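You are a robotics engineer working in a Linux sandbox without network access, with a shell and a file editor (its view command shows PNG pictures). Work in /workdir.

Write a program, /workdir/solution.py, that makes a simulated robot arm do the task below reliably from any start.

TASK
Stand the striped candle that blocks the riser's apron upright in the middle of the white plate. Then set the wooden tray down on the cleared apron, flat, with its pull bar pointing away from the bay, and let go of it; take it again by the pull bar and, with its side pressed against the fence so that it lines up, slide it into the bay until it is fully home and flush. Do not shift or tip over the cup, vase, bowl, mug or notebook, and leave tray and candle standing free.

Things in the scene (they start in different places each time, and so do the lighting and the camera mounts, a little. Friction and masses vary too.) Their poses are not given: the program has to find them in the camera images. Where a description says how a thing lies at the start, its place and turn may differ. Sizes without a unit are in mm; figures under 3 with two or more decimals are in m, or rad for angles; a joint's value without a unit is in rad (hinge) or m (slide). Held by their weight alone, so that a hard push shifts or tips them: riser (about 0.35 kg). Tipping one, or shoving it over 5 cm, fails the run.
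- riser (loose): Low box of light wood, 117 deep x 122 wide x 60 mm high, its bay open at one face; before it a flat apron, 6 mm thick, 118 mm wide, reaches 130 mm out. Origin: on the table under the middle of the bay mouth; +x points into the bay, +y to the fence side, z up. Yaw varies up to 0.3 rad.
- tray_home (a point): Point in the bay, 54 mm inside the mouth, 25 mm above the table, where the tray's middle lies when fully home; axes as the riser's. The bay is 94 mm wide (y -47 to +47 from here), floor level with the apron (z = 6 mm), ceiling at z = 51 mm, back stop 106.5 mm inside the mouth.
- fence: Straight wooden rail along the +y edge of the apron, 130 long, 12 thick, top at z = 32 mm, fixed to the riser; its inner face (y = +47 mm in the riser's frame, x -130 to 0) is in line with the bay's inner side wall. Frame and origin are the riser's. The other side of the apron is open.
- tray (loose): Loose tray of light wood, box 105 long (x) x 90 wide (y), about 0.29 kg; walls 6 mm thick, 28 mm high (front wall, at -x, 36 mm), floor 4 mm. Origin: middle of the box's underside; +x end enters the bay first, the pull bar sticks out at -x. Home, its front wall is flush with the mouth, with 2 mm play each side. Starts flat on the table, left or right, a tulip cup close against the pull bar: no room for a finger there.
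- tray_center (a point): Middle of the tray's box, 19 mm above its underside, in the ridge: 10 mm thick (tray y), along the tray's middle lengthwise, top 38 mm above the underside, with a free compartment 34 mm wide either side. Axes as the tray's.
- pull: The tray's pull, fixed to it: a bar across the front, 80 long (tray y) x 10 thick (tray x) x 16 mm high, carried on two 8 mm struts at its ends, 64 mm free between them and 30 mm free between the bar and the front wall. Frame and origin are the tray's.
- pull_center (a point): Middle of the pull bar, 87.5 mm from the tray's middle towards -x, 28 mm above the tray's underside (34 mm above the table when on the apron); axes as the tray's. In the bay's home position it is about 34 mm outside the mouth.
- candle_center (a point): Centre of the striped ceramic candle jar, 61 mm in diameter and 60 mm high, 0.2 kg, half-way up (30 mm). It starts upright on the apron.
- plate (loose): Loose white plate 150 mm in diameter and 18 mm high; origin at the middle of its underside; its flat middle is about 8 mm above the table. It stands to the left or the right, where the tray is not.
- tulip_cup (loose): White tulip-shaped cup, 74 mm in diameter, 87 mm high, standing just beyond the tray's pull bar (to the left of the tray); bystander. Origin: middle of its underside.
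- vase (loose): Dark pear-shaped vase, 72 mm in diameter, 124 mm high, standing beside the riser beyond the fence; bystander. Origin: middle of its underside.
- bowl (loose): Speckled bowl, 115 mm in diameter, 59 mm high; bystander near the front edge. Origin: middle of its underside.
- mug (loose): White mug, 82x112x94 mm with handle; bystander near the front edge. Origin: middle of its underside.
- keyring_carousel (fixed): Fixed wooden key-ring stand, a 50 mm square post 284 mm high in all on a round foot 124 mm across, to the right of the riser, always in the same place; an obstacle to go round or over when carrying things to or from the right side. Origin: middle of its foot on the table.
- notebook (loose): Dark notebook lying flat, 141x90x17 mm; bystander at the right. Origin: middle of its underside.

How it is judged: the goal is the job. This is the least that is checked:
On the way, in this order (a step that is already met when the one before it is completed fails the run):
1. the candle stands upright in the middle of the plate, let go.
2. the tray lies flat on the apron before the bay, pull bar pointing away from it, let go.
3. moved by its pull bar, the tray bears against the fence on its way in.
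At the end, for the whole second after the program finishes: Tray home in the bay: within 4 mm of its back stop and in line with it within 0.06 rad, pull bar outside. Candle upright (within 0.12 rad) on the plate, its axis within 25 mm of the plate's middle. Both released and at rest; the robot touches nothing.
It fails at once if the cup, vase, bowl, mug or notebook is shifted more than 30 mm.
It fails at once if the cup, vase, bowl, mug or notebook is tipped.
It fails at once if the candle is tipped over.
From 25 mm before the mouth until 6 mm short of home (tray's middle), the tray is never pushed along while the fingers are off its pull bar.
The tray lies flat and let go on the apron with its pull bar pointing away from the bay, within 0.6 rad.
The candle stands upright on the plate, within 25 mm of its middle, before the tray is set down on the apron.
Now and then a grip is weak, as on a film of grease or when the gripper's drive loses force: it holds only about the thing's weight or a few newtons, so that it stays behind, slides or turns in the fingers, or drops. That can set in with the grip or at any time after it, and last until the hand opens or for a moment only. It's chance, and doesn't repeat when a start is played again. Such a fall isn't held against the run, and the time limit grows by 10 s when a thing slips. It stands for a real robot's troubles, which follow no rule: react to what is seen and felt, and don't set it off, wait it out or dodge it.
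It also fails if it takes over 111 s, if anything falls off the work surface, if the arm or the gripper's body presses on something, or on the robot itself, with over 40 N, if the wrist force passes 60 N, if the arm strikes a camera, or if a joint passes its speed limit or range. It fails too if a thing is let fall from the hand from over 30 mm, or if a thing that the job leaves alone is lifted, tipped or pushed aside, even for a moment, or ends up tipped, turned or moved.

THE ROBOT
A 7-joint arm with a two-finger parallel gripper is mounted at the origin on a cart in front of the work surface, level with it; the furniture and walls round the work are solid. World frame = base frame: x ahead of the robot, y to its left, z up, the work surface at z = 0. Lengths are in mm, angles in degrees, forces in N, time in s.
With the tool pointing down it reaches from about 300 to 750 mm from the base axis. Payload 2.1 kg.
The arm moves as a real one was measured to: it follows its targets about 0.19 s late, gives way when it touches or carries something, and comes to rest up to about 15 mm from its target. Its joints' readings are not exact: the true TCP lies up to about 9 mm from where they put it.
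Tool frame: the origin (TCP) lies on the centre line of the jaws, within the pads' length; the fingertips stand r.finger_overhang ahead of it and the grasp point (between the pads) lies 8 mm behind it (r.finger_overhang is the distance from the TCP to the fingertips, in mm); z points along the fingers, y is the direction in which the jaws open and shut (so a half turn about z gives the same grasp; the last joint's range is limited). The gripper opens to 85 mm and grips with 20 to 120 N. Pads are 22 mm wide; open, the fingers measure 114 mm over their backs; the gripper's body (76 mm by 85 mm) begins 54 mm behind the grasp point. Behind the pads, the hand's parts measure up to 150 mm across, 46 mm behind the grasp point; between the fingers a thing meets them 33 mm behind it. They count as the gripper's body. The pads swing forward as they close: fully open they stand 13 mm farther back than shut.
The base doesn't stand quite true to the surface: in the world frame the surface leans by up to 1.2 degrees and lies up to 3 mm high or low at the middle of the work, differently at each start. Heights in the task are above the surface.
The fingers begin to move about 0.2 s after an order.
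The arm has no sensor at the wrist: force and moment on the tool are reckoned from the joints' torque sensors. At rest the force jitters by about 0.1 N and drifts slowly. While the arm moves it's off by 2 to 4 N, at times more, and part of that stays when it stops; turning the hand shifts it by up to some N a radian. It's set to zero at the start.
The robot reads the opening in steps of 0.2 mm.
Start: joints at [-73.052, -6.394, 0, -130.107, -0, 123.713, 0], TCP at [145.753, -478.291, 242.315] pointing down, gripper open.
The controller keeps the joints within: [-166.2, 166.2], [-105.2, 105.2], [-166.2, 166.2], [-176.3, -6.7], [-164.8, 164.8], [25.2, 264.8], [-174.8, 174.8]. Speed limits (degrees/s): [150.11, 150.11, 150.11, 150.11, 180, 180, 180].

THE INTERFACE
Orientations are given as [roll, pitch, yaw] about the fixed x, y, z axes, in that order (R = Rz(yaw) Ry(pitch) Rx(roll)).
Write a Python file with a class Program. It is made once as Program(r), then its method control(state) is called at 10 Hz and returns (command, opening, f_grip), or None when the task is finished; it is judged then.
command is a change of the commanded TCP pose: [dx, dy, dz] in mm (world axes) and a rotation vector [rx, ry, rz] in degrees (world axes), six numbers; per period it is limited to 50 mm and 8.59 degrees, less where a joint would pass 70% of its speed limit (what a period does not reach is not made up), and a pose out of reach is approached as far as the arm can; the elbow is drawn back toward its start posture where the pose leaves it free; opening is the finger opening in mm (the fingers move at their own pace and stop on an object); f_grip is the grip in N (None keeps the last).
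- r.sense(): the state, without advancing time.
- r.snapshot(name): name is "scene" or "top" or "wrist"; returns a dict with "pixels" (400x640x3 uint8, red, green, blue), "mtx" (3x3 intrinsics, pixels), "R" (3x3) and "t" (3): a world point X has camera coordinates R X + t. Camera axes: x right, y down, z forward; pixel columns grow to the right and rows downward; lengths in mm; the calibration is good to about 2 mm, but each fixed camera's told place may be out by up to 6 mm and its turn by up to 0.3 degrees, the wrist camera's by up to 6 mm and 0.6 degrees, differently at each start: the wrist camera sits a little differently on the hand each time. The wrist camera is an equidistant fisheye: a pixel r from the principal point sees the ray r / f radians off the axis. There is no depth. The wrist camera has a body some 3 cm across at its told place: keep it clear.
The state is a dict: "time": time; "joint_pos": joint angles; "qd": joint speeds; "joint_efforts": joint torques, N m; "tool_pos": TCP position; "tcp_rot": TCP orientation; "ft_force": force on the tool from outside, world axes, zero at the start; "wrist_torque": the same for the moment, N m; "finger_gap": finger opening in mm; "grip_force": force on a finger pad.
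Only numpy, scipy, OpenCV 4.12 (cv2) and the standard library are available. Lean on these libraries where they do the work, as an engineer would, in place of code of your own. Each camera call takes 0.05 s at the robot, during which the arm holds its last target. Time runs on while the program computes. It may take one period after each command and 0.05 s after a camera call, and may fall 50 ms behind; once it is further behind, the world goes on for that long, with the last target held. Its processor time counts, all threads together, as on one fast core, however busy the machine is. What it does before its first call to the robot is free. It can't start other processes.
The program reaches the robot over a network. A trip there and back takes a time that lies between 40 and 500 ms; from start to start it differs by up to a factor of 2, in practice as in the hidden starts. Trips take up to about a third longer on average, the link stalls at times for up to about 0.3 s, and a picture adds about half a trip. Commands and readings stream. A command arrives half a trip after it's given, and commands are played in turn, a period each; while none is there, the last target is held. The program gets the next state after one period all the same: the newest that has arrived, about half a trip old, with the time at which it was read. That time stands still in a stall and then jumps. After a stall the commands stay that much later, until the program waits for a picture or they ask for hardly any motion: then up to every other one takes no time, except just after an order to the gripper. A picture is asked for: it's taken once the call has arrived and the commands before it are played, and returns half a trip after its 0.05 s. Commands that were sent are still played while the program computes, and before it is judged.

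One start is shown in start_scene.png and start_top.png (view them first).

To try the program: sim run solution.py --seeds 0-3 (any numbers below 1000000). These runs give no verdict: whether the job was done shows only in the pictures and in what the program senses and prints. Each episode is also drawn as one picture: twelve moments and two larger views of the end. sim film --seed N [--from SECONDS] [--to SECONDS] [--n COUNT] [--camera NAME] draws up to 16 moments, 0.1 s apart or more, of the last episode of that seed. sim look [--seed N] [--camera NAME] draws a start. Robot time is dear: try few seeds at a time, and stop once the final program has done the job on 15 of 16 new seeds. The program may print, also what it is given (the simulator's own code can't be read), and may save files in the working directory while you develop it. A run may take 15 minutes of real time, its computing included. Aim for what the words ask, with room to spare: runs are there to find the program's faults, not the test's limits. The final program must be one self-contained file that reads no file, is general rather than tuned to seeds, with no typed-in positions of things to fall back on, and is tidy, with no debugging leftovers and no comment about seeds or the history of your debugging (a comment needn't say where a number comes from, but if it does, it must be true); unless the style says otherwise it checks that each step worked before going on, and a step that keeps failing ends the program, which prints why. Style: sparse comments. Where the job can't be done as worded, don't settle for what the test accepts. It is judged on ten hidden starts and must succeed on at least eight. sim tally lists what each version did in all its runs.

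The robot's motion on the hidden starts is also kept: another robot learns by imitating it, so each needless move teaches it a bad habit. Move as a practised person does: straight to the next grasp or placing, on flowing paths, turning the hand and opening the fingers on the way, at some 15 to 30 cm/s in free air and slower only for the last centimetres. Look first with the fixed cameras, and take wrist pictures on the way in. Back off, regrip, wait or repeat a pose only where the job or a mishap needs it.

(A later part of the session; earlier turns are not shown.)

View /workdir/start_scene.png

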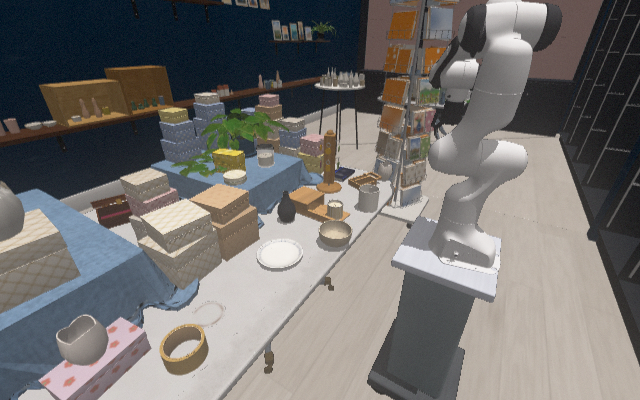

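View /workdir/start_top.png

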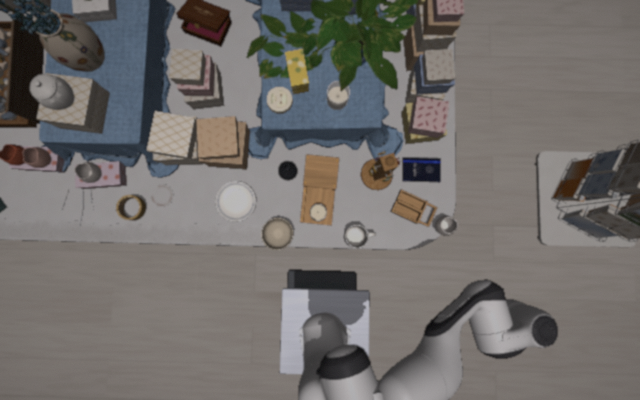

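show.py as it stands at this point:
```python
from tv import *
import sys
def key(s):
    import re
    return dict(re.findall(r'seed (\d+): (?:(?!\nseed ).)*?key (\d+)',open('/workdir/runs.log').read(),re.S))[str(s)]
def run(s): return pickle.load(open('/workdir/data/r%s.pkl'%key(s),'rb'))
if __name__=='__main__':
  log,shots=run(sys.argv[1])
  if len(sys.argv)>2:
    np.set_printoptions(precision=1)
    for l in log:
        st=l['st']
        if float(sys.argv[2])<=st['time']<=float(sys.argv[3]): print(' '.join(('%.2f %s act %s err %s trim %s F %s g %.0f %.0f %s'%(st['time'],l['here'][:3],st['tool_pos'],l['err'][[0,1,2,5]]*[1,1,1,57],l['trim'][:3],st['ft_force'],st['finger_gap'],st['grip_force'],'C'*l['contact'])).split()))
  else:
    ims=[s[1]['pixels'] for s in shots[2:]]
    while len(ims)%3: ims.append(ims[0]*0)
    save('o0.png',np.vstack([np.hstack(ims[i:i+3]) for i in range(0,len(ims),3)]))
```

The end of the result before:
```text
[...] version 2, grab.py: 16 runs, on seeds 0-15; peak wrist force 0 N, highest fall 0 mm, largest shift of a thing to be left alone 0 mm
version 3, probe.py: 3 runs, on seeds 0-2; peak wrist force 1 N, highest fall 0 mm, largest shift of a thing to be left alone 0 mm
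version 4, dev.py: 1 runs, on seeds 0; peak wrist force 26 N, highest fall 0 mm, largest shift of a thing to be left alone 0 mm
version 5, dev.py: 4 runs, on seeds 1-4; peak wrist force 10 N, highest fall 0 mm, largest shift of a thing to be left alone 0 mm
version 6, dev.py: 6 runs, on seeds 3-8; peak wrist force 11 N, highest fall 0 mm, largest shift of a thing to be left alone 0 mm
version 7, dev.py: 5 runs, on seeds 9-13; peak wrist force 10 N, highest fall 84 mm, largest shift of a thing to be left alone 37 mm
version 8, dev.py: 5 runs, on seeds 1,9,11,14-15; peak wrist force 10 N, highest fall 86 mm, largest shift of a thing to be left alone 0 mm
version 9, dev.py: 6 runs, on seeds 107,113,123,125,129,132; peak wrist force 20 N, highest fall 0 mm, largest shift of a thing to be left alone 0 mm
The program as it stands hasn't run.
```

```bash
cd /workdir && python3 -c "
from show import *
for s in (132,107):
  log,shots=run(s)
  F=np.array([np.linalg.norm(l['st']['ft_force']) for l in log]); 
  for i in np.argsort(-F)[:5]: print(s,log[i]['st']['time'],F[i],log[i]['st']['ft_force'],log[i]['here'])
"; python3 show.py 132 19.3 21.5;  python3 show.py 132 9 11
```

View /workdir/o0.png

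```text
132 7.35 31.620984633253713 [-21.07  17.24  16.08] [ 452.88 -235.03   95.54    0.23]
132 7.425 17.398830325389955 [-11.94  11.26   5.77] [ 442.12 -254.4    95.54    0.23]
132 20.4417 8.324372054224915 [-3.01  0.07  7.76] [474.78 -46.21  31.11   0.23]
132 10.025 8.046525972125758 [-2.24  0.68  7.7 ] [ 399.42 -309.81   50.28    0.23]
132 10.125 7.9165182107496 [-2.5   0.53  7.49] [ 399.42 -309.81   50.96    0.23]
107 10.6333 16.820682501340904 [ 0.47  7.75 14.92] [ 556.42 -357.48   50.53    0.14]
107 23.275 11.509947742597848 [-0.62  5.89  9.87] [429.46 -63.43  35.71   0.15]
107 23.175 10.423552537610655 [-0.97  4.33  9.43] [429.47 -63.43  32.28   0.15]
107 22.8667 9.16047926920478 [-1.91  2.6   8.57] [429.47 -63.43  31.59   0.15]
107 23.075 9.022728631691413 [-1.14  4.26  7.87] [429.47 -63.43  31.59   0.15]
19.37 [474.8 -46.2 51.6] act [473.6 -44.8 116.5] err [ 0.9 1. -0.9 -0. ] trim [-0.3 1.7 -2.5] F [-2.1 -0.7 -2.1] g 9 69
19.46 [474.8 -46.2 43. ] act [474.6 -46.2 101. ] err [ 0.1 0.5 -2.8 0. ] trim [-0.3 1.7 -2.5] F [-1.6 -1.3 -1.4] g 9 69
19.52 [474.8 -46.2 38.2] act [475.1 -45.8 87.9] err [-0.3 -0.4 -9.2 -0. ] trim [-0.3 1.7 -2.5] F [-1.2 -0.6 -2.1] g 9 69
19.65 [474.8 -46.2 34.6] act [474.9 -44. 63.8] err [-0.1 -2.2 -2.4 0. ] trim [-0.3 1.6 -2.5] F [-0.6 0.5 -3.5] g 9 69
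19.77 [474.8 -46.2 31.1] act [474.2 -43.4 47.3] err [ 0.6 -2.8 1.9 0. ] trim [-0.3 1.5 -2.5] F [-0.9 -0.9 -3.1] g 9 69
19.83 [474.8 -46.2 27.6] act [474. -43.5 41.3] err [ 0.8 -2.7 0.4 0.1] trim [-0.3 1.2 -2.5] F [-0.7 -0.6 -3.4] g 9 69 C
19.98 [474.8 -46.2 24.1] act [473.7 -44.2 34.2] err [ 1.1 -2. 3. 0.1] trim [-0.2 1. -2.5] F [-0.3 -0.9 -2.6] g 9 69 C
20.07 [474.8 -46.2 20.9] act [473.5 -44.5 31.5] err [ 1.3 -1.8 2.1 0.1] trim [-0.1 0.9 -2.5] F [-0.5 -0.9 -2.7] g 9 69 C
20.17 [474.8 -46.2 30.5] act [474.5 -44.6 31.1] err [ 0.3 -1.6 -0.6 0.1] trim [-0.1 0.9 -2.5] F [-1.3 -1.4 2.9] g 9 70
20.27 [474.8 -46.2 30.5] act [475.2 -44.8 31. ] err [-0.4 -1.4 -0.6 0.2] trim [-0.1 0.9 -2.5] F [-2.7 -0.5 5.6] g 9 70
20.35 [474.8 -46.2 30.5] act [475.5 -44.9 31.1] err [-0.7 -1.3 -0.6 0.2] trim [-0.1 0.9 -2.5] F [-2.6 -0.2 6.7] g 9 70
20.44 [474.8 -46.2 31.1] act [475.9 -45. 31.1] err [-1.1 -1.2 -0.6 0.3] trim [-0.1 0.9 -2.5] F [-3. 0.1 7.8] g 9 70
20.56 [474.8 -46.2 34.3] act [476. -45.1 31.3] err [-1.3 -1.1 -0.8 0.3] trim [-0.1 0.9 -2.5] F [-2. 0.6 4.4] g 9 70
20.65 [474.8 -46.2 41.9] act [475.8 -45.2 31.4] err [-1. -1.1 -0.9 0.1] trim [-0.1 0.9 -2.5] F [-1.1 0.3 0.1] g 17 0
20.77 [474.6 -46.3 53.9] act [475.8 -45.2 31.4] err [-1. -1.1 -0.8 0.1] trim [-0.1 0.9 -2.5] F [-0.9 0.2 -0. ] g 25 0
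20.88 [474.1 -46.4 67.2] act [476. -45. 32.] err [-1.3 -1.2 0. 0. ] trim [-0.2 0.7 -2.5] F [-1.1 0.1 -0.6] g 25 0
20.98 [473. -46.6 77.6] act [476.6 -44.7 35.6] err [-1.8 -1.5 0.8 -0.1] trim [-0.3 0.7 -2.5] F [-0.3 -0.5 -1.6] g 25 0
21.07 [471. -47.1 83.4] act [477.4 -44.3 44.1] err [-2.7 -2. 1.1 -0.1] trim [-0.4 0.6 -2.5] F [-0.3 -1.1 -1. ] g 25 0
21.13 [468.1 -47.8 86. ] act [477.8 -44.3 51.2] err [-3.3 -2. 6.4 -0.3] trim [-0.4 0.6 -2.5] F [-1. -0.7 -0.2] g 25 0
21.24 [464.1 -48.7 86.9] act [477.8 -44.9 65.6] err [-4. -1.6 4.5 -0.3] trim [-0.6 0.5 -2.5] F [-0.6 0.1 -0. ] g 25 0
21.35 [459.2 -49.9 87. ] act [476.9 -45.5 77.6] err [-4.5 -1.3 1.7 -0.3] trim [-0.8 0.5 -2.6] F [-0. -0.3 0.1] g 25 0
21.48 [453.7 -51.1 87. ] act [474.1 -46. 84.9] err [-3.9 -1.3 -0.7 0.5] trim [-1. 0.4 -2.9] F [ 0.1 -0.7 0.6] g 25 0
9.02 [ 399.4 -309.8 62. ] act [ 404. -305.2 89.3] err [ 0.4 -1.3 0.7 -0. ] trim [-0.8 0.7 -2.1] F [-0.5 -0.3 -1.3] g 59 54
9.11 [ 399.4 -309.8 58.4] act [ 402.8 -305.8 82.5] err [-0.2 -1.9 0. -0. ] trim [-0.8 0.7 -2.1] F [-0.7 0.1 -1.1] g 59 54
9.22 [ 399.4 -309.8 55.1] act [ 400.9 -307.5 72.5] err [-0.3 -1.5 0.8 0.1] trim [-0.8 0.6 -2.1] F [ 0.2 -0.5 -1.7] g 59 54 C
9.32 [ 399.4 -309.8 51.8] act [ 399.6 -308.5 65.7] err [ 0. -1.2 0.1 0.1] trim [-0.8 0.5 -2.1] F [-0.2 -0.8 -2.3] g 59 54 C
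9.42 [ 399.4 -309.8 48.6] act [ 398.8 -309. 60.6] err [ 0.6 -0.8 0.4 0.2] trim [-0.7 0.5 -2.1] F [-0.9 -0.8 -1.9] g 59 54 C
9.52 [ 399.4 -309.8 45.3] act [ 398.7 -309. 57.1] err [ 0.7 -0.8 0.4 0.2] trim [-0.7 0.4 -2.1] F [-0.4 -0.6 -0.9] g 59 54 C
9.58 [ 399.4 -309.8 42. ] act [ 398.8 -308.9 55. ] err [ 0.6 -0.9 -0.8 0.2] trim [-0.6 0.3 -2.1] F [-0.5 0.3 -1.3] g 59 54 C
9.71 [ 399.4 -309.8 39. ] act [ 398.9 -308.7 51.3] err [ 0.5 -1.1 -0.3 0.2] trim [-0.6 0.2 -2.1] F [ 0.3 0.4 -1.6] g 59 54 C
9.82 [ 399.4 -309.8 50.3] act [ 400.1 -309. 50.4] err [-0.7 -0.8 -0.1 0.1] trim [-0.6 0.2 -2.1] F [-1.8 0.6 4.8] g 59 55
9.91 [ 399.4 -309.8 50.3] act [ 400.5 -309.2 50.4] err [-1. -0.6 -0.1 0.1] trim [-0.6 0.2 -2.1] F [-1.7 0.7 5.4] g 59 55
10.03 [ 399.4 -309.8 50.3] act [ 401. -309.6 50.3] err [-1.6 -0.2 -0. 0.2] trim [-0.6 0.2 -2.1] F [-2.2 0.7 7.7] g 59 55
10.12 [ 399.4 -309.8 51. ] act [ 401.2 -309.8 50.3] err [-1.1 -0.6 -0. 0.2] trim [-0.6 0.2 -2.1] F [-2.5 0.5 7.5] g 59 55
10.54 [ 399.4 -309.8 54.4] act [ 400.5 -309.1 50.3] err [-1. -0.7 -0. 0.2] trim [-0.6 0.2 -2.1] F [-0.9 -0.9 0.2] g 85 0
10.60 [ 399.4 -309.8 62.6] act [ 400.4 -309.1 50.3] err [-1. -0.7 -0. 0.2] trim [-0.8 0.1 -2.1] F [-0.9 -0.8 0. ] g 85 0
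10.74 [ 399.4 -309.7 76.1] act [ 400.5 -309.1 50.5] err [-1. -0.7 -0.1 0.2] trim [-0.9 0.1 -2.1] F [-0.8 -0.8 -0.3] g 85 0
10.82 [ 399.6 -308.7 92.9] act [ 400.6 -309.1 52.5] err [-1.2 -0.7 -0.6 0.2] trim [-1. 0. -2.1] F [-1. -1.1 -0.6] g 85 0
10.89 [ 400. -305.4 108. ] act [ 400.9 -309.1 56.2] err [-1.5 -0.7 0.4 0.2] trim [-1.1 0. -2.1] F [-1.1 -1.4 -1.2] g 85 0
```

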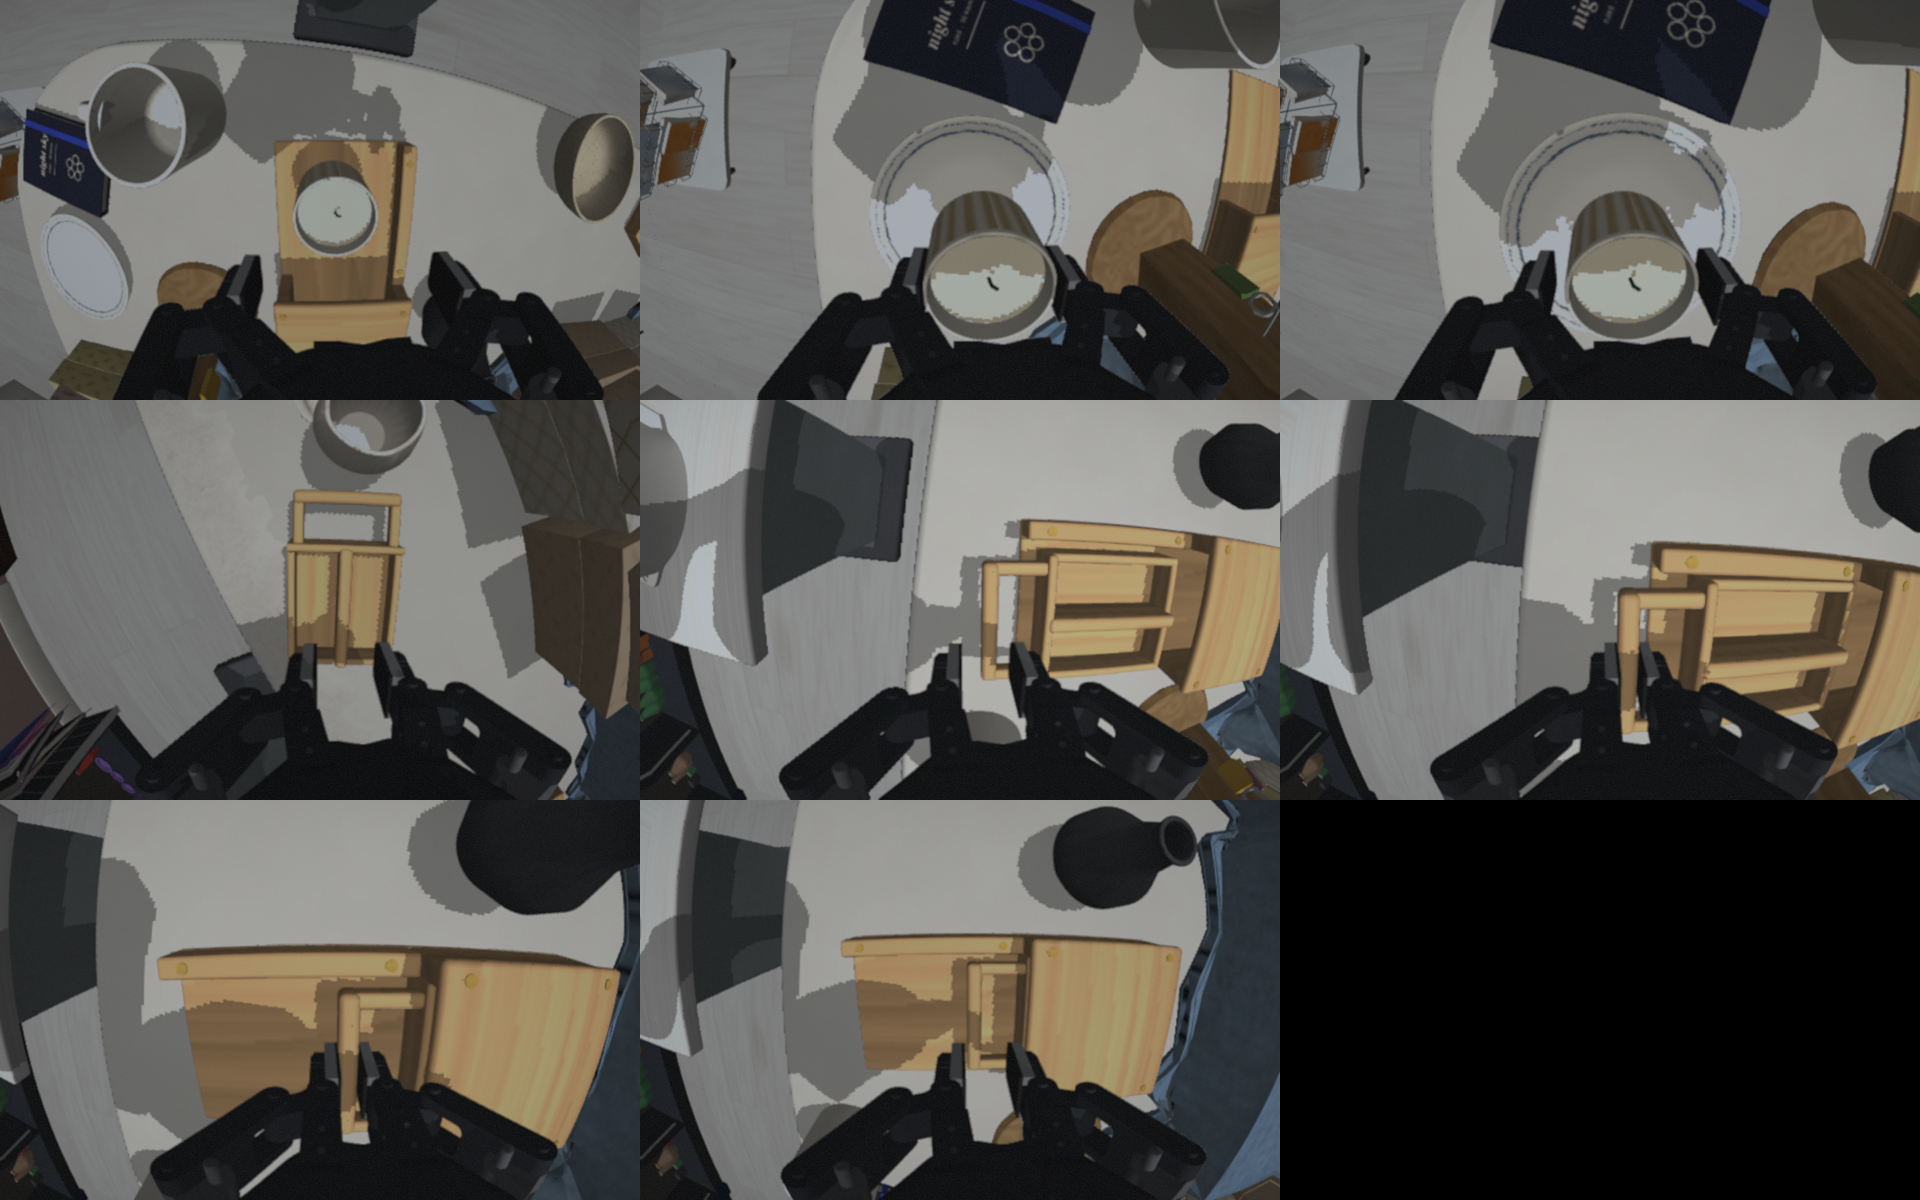

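```bash
cd /workdir && python3 show.py 132 6.6 8; sim film --seed 132 --from 6.8 --to 7.7 --n 9 --camera scene; sim film --seed 132 --from 6.8 --to 7.7 --n 9 --camera top; python3 show.py 132
```

```text
6.66 [488.8 -85.9 95.3] act [490.3 -43.3 67.7] err [-2.6 -0.5 5.6 0.1] trim [-0.4 0.7 -1.6] F [-0.5 -0.3 -2.1] g 59 54
6.73 [ 487.9 -107.3 95.5] act [490.6 -45.8 77.3] err [-2.6 -2.8 7. 0.1] trim [-0.5 0.8 -1.5] F [-0.2 0.6 -1.6] g 59 54
6.86 [ 485.6 -129.4 95.5] act [491.8 -55. 90.3] err [-3.4 -2.8 1. 0.2] trim [-0.5 0.8 -1.5] F [-0.8 0.5 -0.5] g 59 54
6.93 [ 482. -151.3 95.5] act [492.6 -63.9 94.8] err [-3.9 -8.6 -0.4 0.2] trim [-0.6 0.8 -1.5] F [-0.5 0.8 -1. ] g 59 54
7.05 [ 476.9 -172.9 95.5] act [492.7 -83.1 98. ] err [-4.2 -8.7 -2.6 0.2] trim [-0.6 0.8 -1.6] F [-0.2 0.5 -1. ] g 59 54
7.13 [ 470.3 -194.2 95.5] act [ 491.2 -100.3 99.3] err [ -4. -13.1 -3.8 0.1] trim [-0.7 0.8 -1.6] F [ 0.6 -0.3 -1.1] g 59 54
7.21 [ 462.3 -214.9 95.5] act [ 489.2 -117.2 99.7] err [ -4.6 -18.3 -4.1 0.1] trim [-0.7 0.8 -1.6] F [-0. -0.4 -1.6] g 59 54
7.35 [ 452.9 -235. 95.5] act [ 483.8 -149.1 98.9] err [-3.2 -8.3 -3.3 -0.2] trim [-0.7 0.8 -1.7] F [-21.1 17.2 16.1] g 59 54
7.42 [ 442.1 -254.4 95.5] act [ 479.7 -158.5 100.2] err [ -4.6 -20.3 -4.6 -1.2] trim [-0.7 0.8 -1.7] F [-11.9 11.3 5.8] g 59 54
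7.56 [ 430.8 -272.1 95.5] act [ 473. -183.9 101. ] err [ -4.9 -16.1 -5.4 -0.8] trim [-0.7 0.8 -1.8] F [ 0.7 1.4 -1.3] g 59 54
7.63 [ 420.5 -286.6 95.5] act [ 466.9 -203.5 100.2] err [ -7.2 -17. -4.7 -0.4] trim [-0.7 0.8 -1.8] F [ 0.7 -0.5 -1.4] g 59 54
7.71 [ 412.7 -296.8 95.5] act [ 459.3 -223. 99.1] err [ -9.4 -17.4 -3.6 -0.1] trim [-0.7 0.8 -1.9] F [ 0.3 -0.1 -1.7] g 59 54
7.86 [ 407.9 -302.8 95.5] act [ 441.7 -256.2 98.1] err [-2.7 -3.1 -2.6 0.1] trim [-0.7 0.8 -1.9] F [-0.2 -0.5 -1.2] g 59 54
7.93 [ 405.8 -305.3 95.5] act [ 433.3 -269.9 98.1] err [-5.4 -6.2 -2.5 0.2] trim [-0.7 0.8 -1.9] F [-0.5 -0.2 -1.2] g 59 54
picture: /workdir/pics/part_1_132.png
picture: /workdir/pics/part_2_132.png
```

View /workdir/pics/part_1_132.png

View /workdir/pics/part_2_132.png

View /workdir/o0.png

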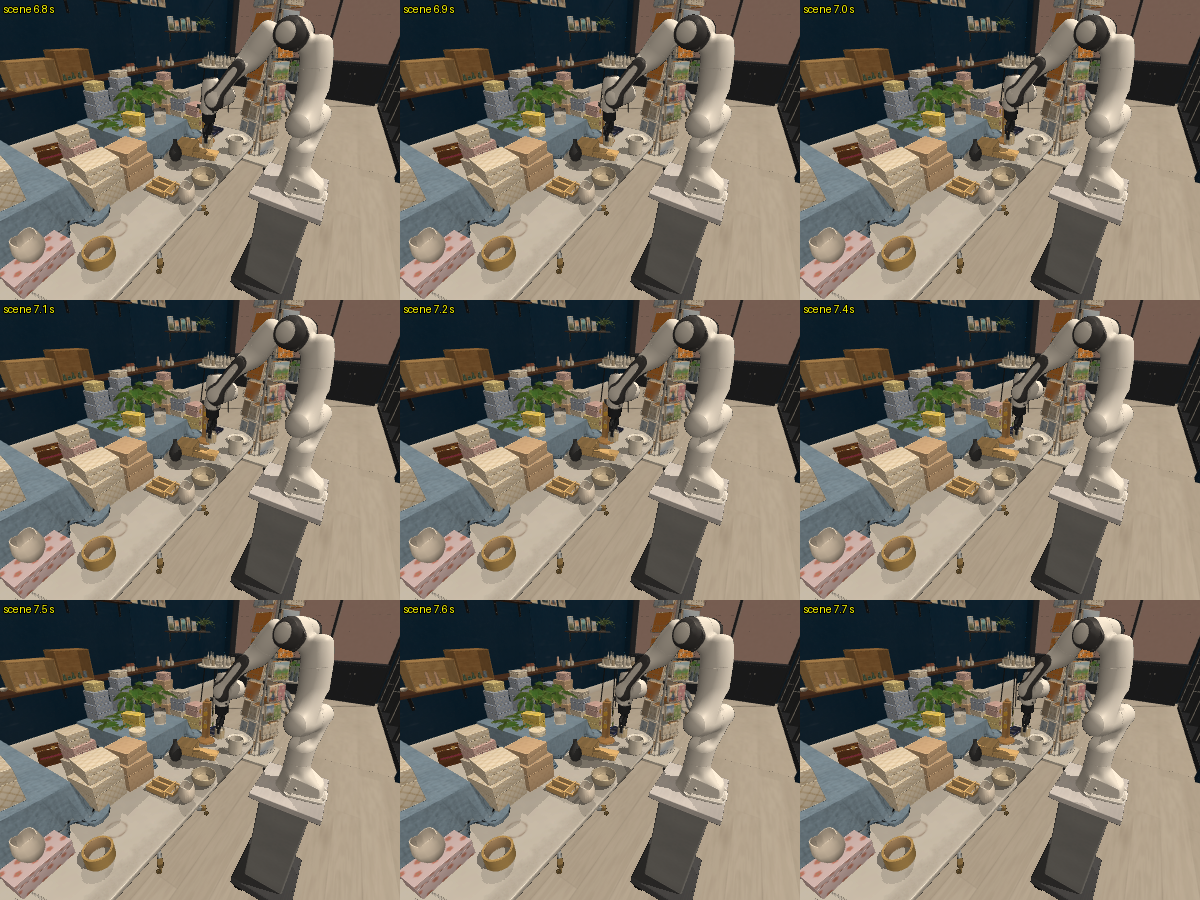

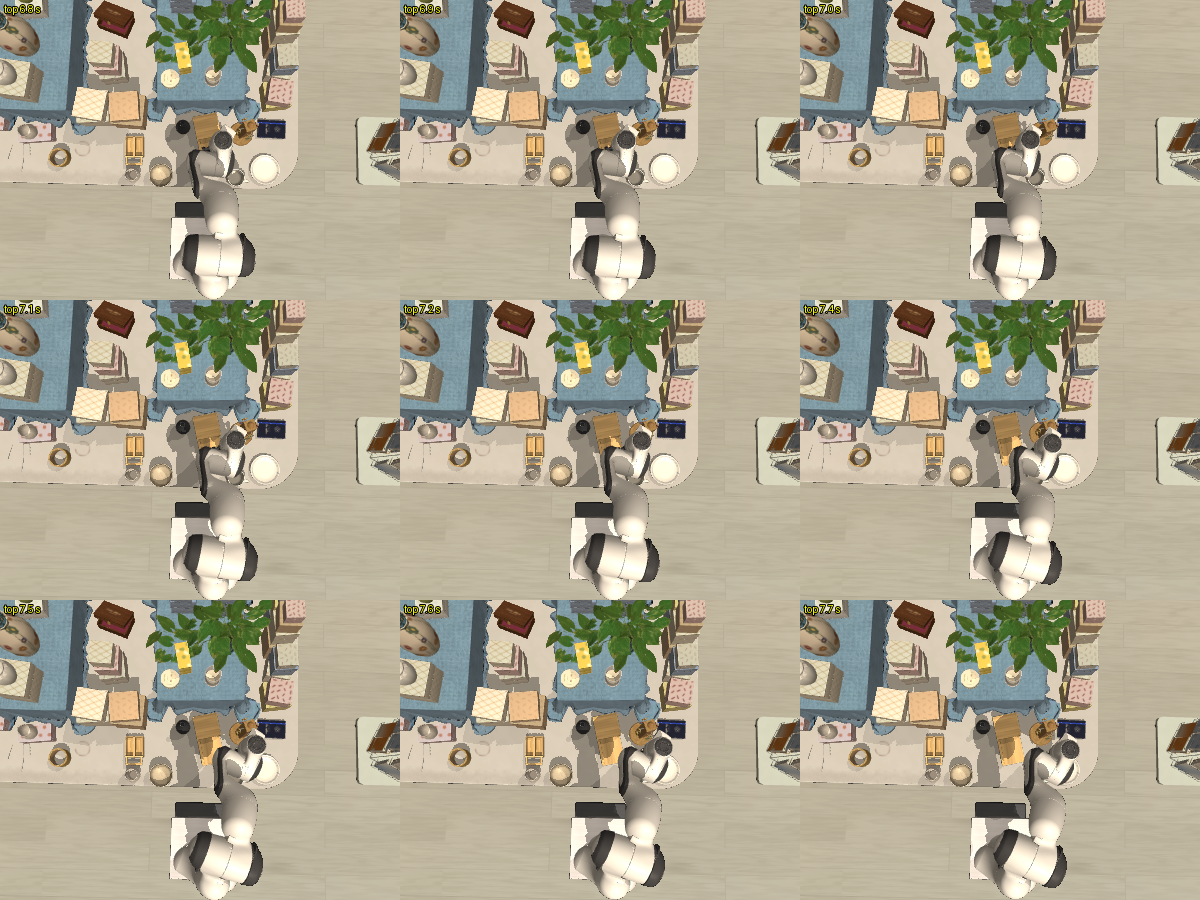

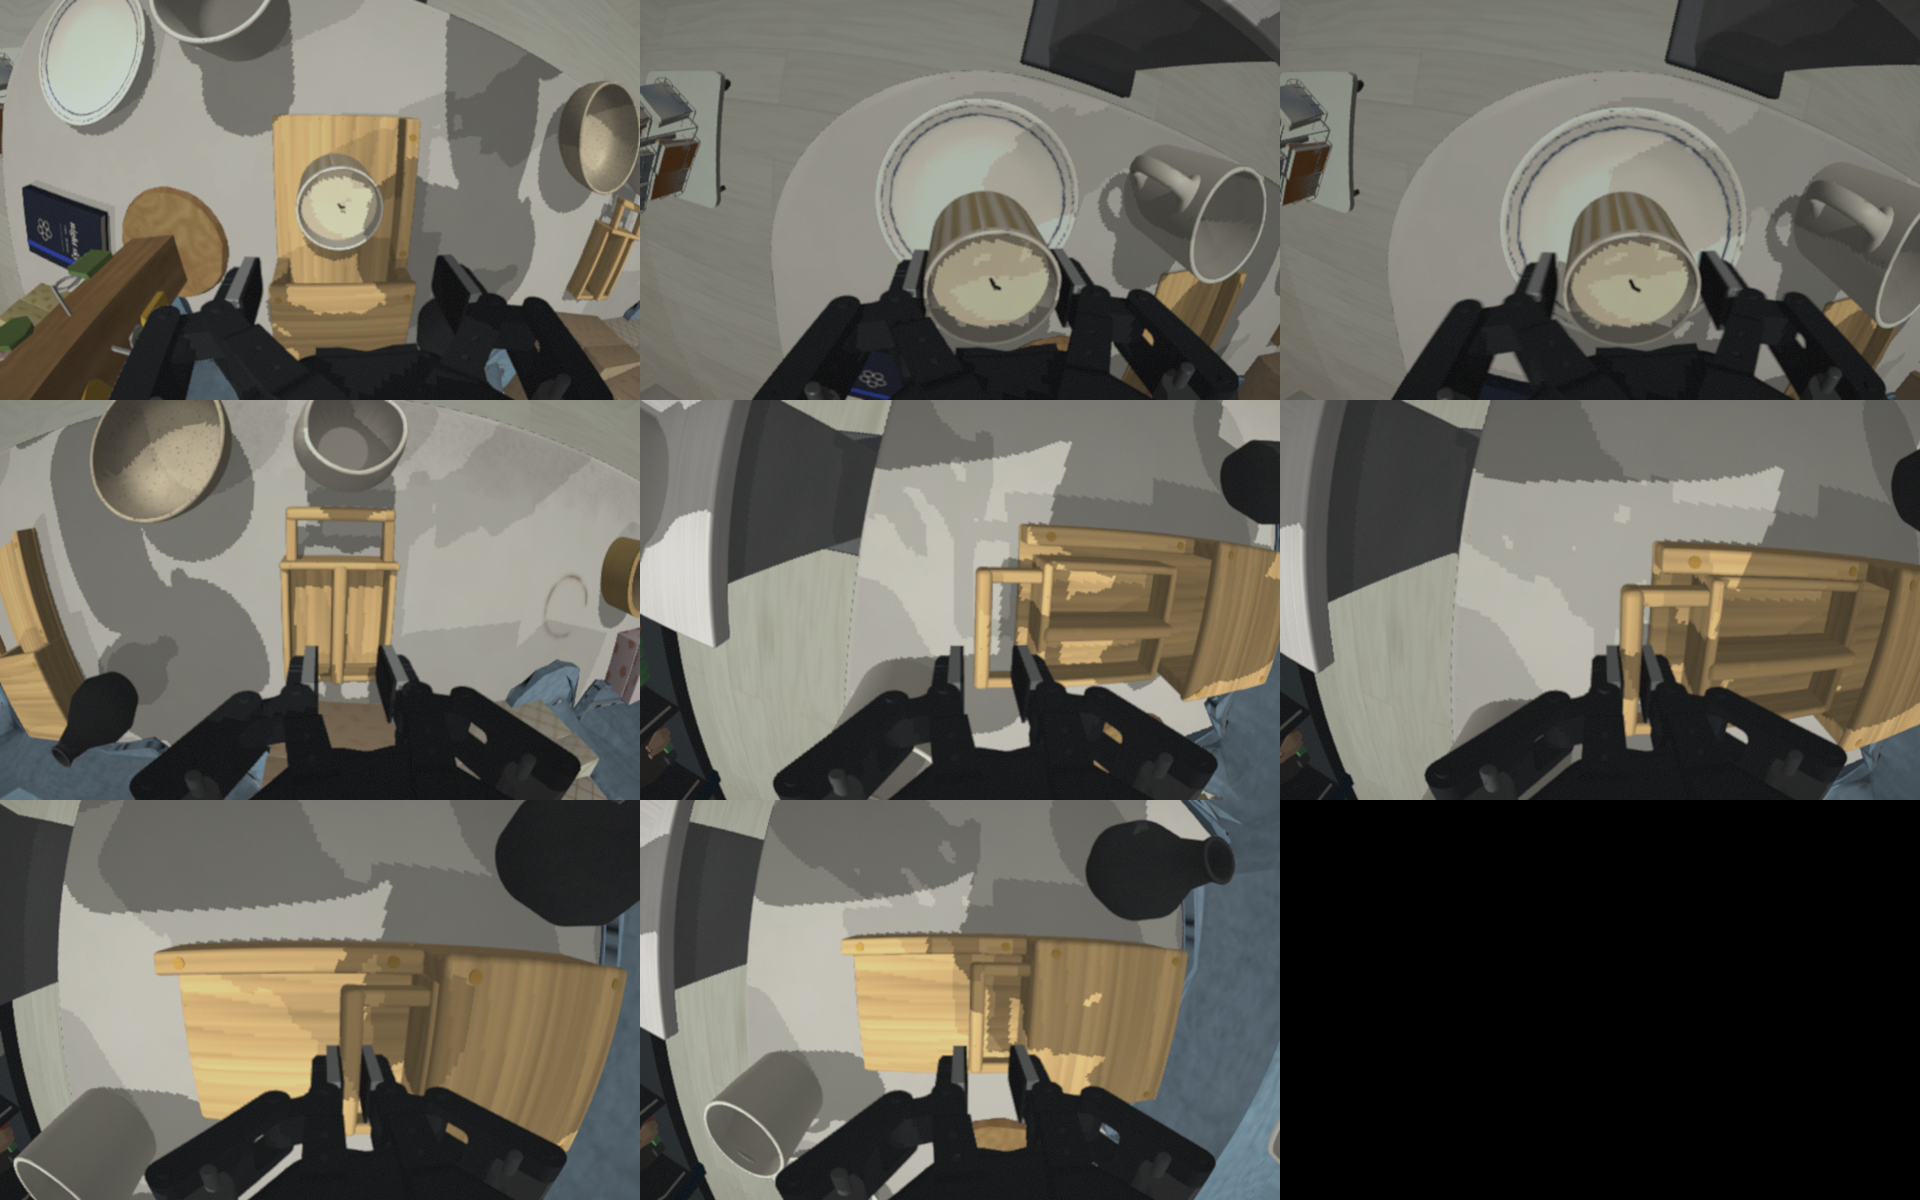

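```bash
cd /workdir && cat tpl.py; cat tq.py; python3 -c "
from show import *
import dev
np.set_printoptions(precision=2,suppress=True)
log,shots=run(132)
for l in log:
  st=l['st']
  if 7.1<st['time']<7.6: print(st['time'],st['tool_pos'],st['tcp_rot'],st['ft_force'],st['wrist_torque'],st['joint_pos'],st['joint_efforts'])
top=dev.View(shots[0][1],dev.camera_pose(shots[0][1]),False)
print(dev.find_ring(top,(290,760,-640,-140),14.0,(59,65),3.0))
import cv2
im=shots[0][1]['pixels']; u,v=top.project(np.array([570,-200,100.])).astype(int)
save('o1.png',cv2.resize(im[v-50:v+50,u-70:u+70],None,fx=8,fy=8,interpolation=cv2.INTER_CUBIC))
"
```

```text
exec(open('p1_vision.py').read()+open('p2_arm.py').read()+open('p3_task.py').read())
from tv import draw,big,circ,load,save,pickle,KEY,time
log,pics=pickle.load(open('data/p%s.pkl'%KEY[0],'rb')); ims=[]
for s in range(16):
    class R:
        finger_overhang=11.
        def snapshot(_,n): return load(s)['top'] if n=='top' else pics[0][1]
        def sense(_): return pics[0][2]
    p=Program(R()); t=time.time(); p.survey(); t1=time.time(); d=load(s)['top']; v=View(d,camera_pose(d),False); im=big(v,2); y=heading(p.riser)
    a=transit(np.r_[p.candle[:2],46,y],np.r_[p.plate[:2],95,y],p.carry_heights+40,p.things,CANDLE_PARTS); t2=time.time()
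    g=apply(p.tray,RIDGE_GRIP); G=p.riser@pose(SET_DOWN)
    b=transit(np.r_[g,reachable_yaw(heading(p.tray),g)],np.r_[apply(G,RIDGE_GRIP),y],[138],p.things,TRAY_PARTS)
    c=transit(np.r_[p.plate[:2],48,y],np.r_[g[:2],125,reachable_yaw(heading(p.tray),g)],[125],p.things)
    o=[]
    for path,parts,col in((a,CANDLE_PARTS,(255,0,0)),(b,TRAY_PARTS,(0,0,255)),(c,[],(0,160,0))):
        ac,ab=clearance(path[1:-1],parts+HAND_PARTS,p.things); o.append(np.maximum(ac,ab).min((0,1))[:6].round().astype(int)); draw(im,v,path[:,:3]*[1,1,0]+[0,0,40],col)
    print(s,a[20,2]-40,*o,'%.2f %.3f'%(t1-t,t2-t1)); ims.append(im[280:520,320:960])
save('o0.png',np.vstack([np.hstack(ims[i:i+2]) for i in range(0,16,2)]))
from show import *
def view(sh):
    n,c,st,k,b=sh; H=camera_pose(c)@np.linalg.inv(b['told_mount'])
    return View(c,H@b['mount'],True,[(H,hand_boxes(st['finger_gap'],11.))]),H,b
if __name__=='__main__':
  log,shots=run(0)
  for i in (3,4):
    w,H,b=view(shots[i]); print(H[:3,3])
    w.hidden.append((H, np.array([(-33, 33, -33, 33, -22, 42)], float)))
    for z in (6,9,12,15,18):
        print(z,[(r,*np.round(p[:2]).tolist(),round(s,2)) for r in (59,60,61,62,63,64) for p,s in [find_ring(w,around(b['plate'],15),z,(r-1.5,r+1.5),1.)]])
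    print([(*np.round(p).tolist(),round(s,2)) for z in range(54,85,4) for p,s in [find_ring(view(shots[i])[0],around(b['plate'],15),z+(i==3)*40,(28,31.5),1.)]])
7.1333 [ 491.21 -100.34   99.32] [179.79  -0.38  13.03] [ 0.61 -0.31 -1.11] [0.01 0.06 0.08] [ -16.08    7.62    4.47 -137.42   -1.1   145.44  -23.77] [ -1.56 -31.12  -0.73  20.46   1.37   1.59  -0.29]
7.2083 [ 489.24 -117.16   99.68] [179.79  -0.34  13.04] [-0.02 -0.37 -1.61] [ 0.06  0.03 -0.01] [ -17.05    7.81    3.54 -137.04   -0.91  145.23  -25.84] [ -1.   -31.87  -0.48  20.79   1.19   1.87  -0.3 ]
7.35 [ 483.76 -149.06   98.88] [179.8   -0.24  13.38] [-21.07  17.24  16.08] [0.35 0.54 1.22] [ -19.08    8.38    1.94 -136.35   -0.57  145.02  -30.08] [ -3.22 -31.47  -3.22  22.3    2.47   1.91   1.32]
7.425 [ 479.68 -158.52  100.18] [179.87  -0.23  14.41] [-11.94  11.26   5.77] [0.9  0.59 0.74] [ -19.86    8.09    1.55 -136.49   -0.36  144.84  -32.44] [ -5.42 -30.84  -5.17  21.67   1.85   1.93   0.47]
7.5583 [ 473.01 -183.88  100.96] [179.83  -0.3   13.95] [ 0.71  1.4  -1.31] [ 0.11  0.   -0.03] [ -21.45    8.27    0.2  -136.09    0.02  144.71  -35.22] [ -3.15 -32.06  -2.52  20.75   1.17   1.69  -0.37]
(array([ 407., -307.,   14.]), 0.7664188146591187)
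```

```bash
cd /workdir && cat > tk.py <<'E'
exec(open('p1_vision.py').read()+open('p2_arm.py').read()+open('p3_task.py').read())
from show import run,save
import sys
np.set_printoptions(precision=1,suppress=True,linewidth=200)
def prog(s):
    log,shots=run(s)
    class R:
        finger_overhang=11.
        def snapshot(_,n): return shots[0][1] if n=='top' else shots[1][1]
        def sense(_): return shots[1][2]
    p=Program(R()); p.survey(); return p,log,shots
if __name__=='__main__':
  for s in (3,4,5,6,7,8,9,10,11,12,13,14,15,107,113,123,125,129,132):
    p,log,shots=prog(s)
    P=np.array([l['st']['tool_pos'] for l in log]); d=np.hypot(*(P[:,:2]-p.things[0][:2]).T); i=d.argmin()
    F=np.array([np.hypot(*l['st']['ft_force'][:2]) for l in log])
    print(s,np.array(p.things[0][:2]),'min d %.0f'%d[i],'at',P[i],log[i]['st']['tcp_rot'][2].round(),'t %.1f'%log[i]['st']['time'],'F %.0f'%F.max(),'plate',p.plate[:2],'riser',p.riser[:2,3],'mug',np.array(p.things[5][:2]))
E
python3 tk.py
```

View /workdir/o1.png

```text
3 [ 578. -184.] min d 138 at [ 440.6 -194.1  155.1] 3.0 t 8.2 F 5 plate [ 425. -313.] riser [511.  67.] mug [ 356. -106.]
4 [ 569. -175.] min d 135 at [ 439.7 -135.   138.2] 35.0 t 19.1 F 7 plate [443.  348.5] riser [551.3  -8.5] mug [ 350. -136.]
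5 [ 575. -178.] min d 131 at [ 444.4 -191.8  126.5] 48.0 t 13.7 F 12 plate [500.  242.3] riser [554.6 -24.7] mug [ 353. -103.]
6 [ 578. -181.] min d 139 at [ 439.4 -180.2  126.5] 41.0 t 15.4 F 7 plate [398.  447.5] riser [567.1 105.5] mug [ 356. -100.]
7 [ 581. -178.] min d 135 at [ 446.2 -176.1  126.8] 10.0 t 14.7 F 15 plate [404.  465.1] riser [587.5  90.1] mug [362. -85.]
8 [ 578. -181.] min d 120 at [ 458.4 -177.1  156. ] 10.0 t 7.9 F 10 plate [ 437. -352.] riser [562.1  43.5] mug [ 353. -139.]
9 [ 584. -178.] min d 121 at [ 463.5 -164.3  155.2] 10.0 t 8.8 F 4 plate [ 443. -376.] riser [535.   87.1] mug [380. -88.]
10 [ 578. -175.] min d 128 at [ 454.6 -207.7  126.1] 50.0 t 22.2 F 4 plate [431.  362.9] riser [594.2  23.9] mug [359. -91.]
11 [ 569. -181.] min d 134 at [ 440.3 -143.7  133. ] 49.0 t 20.1 F 4 plate [410. 403.] riser [560.4  49. ] mug [ 347. -100.]
12 [ 578. -175.] min d 136 at [ 449.1 -131.8  153.9] -11.0 t 7.7 F 4 plate [ 398. -268.] riser [538.3   0.5] mug [ 356. -100.]
13 [ 581. -178.] min d 122 at [ 460.  -164.1  155.9] -4.0 t 7.5 F 6 plate [ 449. -361.] riser [540.6 -22.6] mug [ 371. -121.]
14 [ 578. -175.] min d 198 at [422.7 -52.9 155.4] -8.0 t 3.7 F 3 plate [458.  438.5] riser [575.9 108.5] mug [389. -64.]
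15 [ 575. -175.] min d 103 at [ 471.9 -170.4   90.8] -1.0 t 7.8 F 10 plate [ 440. -355.] riser [570.8   8. ] mug [ 353. -148.]
107 [ 578. -184.] min d 111 at [ 480.8 -236.8  153.8] 8.0 t 8.1 F 8 plate [ 554. -352.] riser [509.8 -44.9] mug [ 374. -205.]
113 [ 584. -175.] min d 145 at [ 438.9 -184.7  126.7] 99.0 t 15.9 F 6 plate [440.  436.7] riser [571.5  25.7] mug [ 362. -112.]
123 [ 584. -175.] min d 112 at [ 472.5 -168.7   96.7] -11.0 t 7.9 F 7 plate [ 440. -355.] riser [590.4  12. ] mug [ 353. -112.]
125 [ 572. -181.] min d 105 at [ 467.9 -171.4  126.4] -23.0 t 13.4 F 6 plate [491. 237.] riser [586.3  48. ] mug [365. -79.]
129 [ 578. -184.] min d 134 at [ 453.6 -133.6  138.9] 37.0 t 17.4 F 6 plate [449.  339.3] riser [556.3 102.3] mug [347. -97.]
132 [ 710. -211.] min d 235 at [ 483.8 -149.1   98.9] 13.0 t 7.3 F 27 plate [ 407. -304.] riser [554.9 -19.9] mug [ 365. -151.]
```

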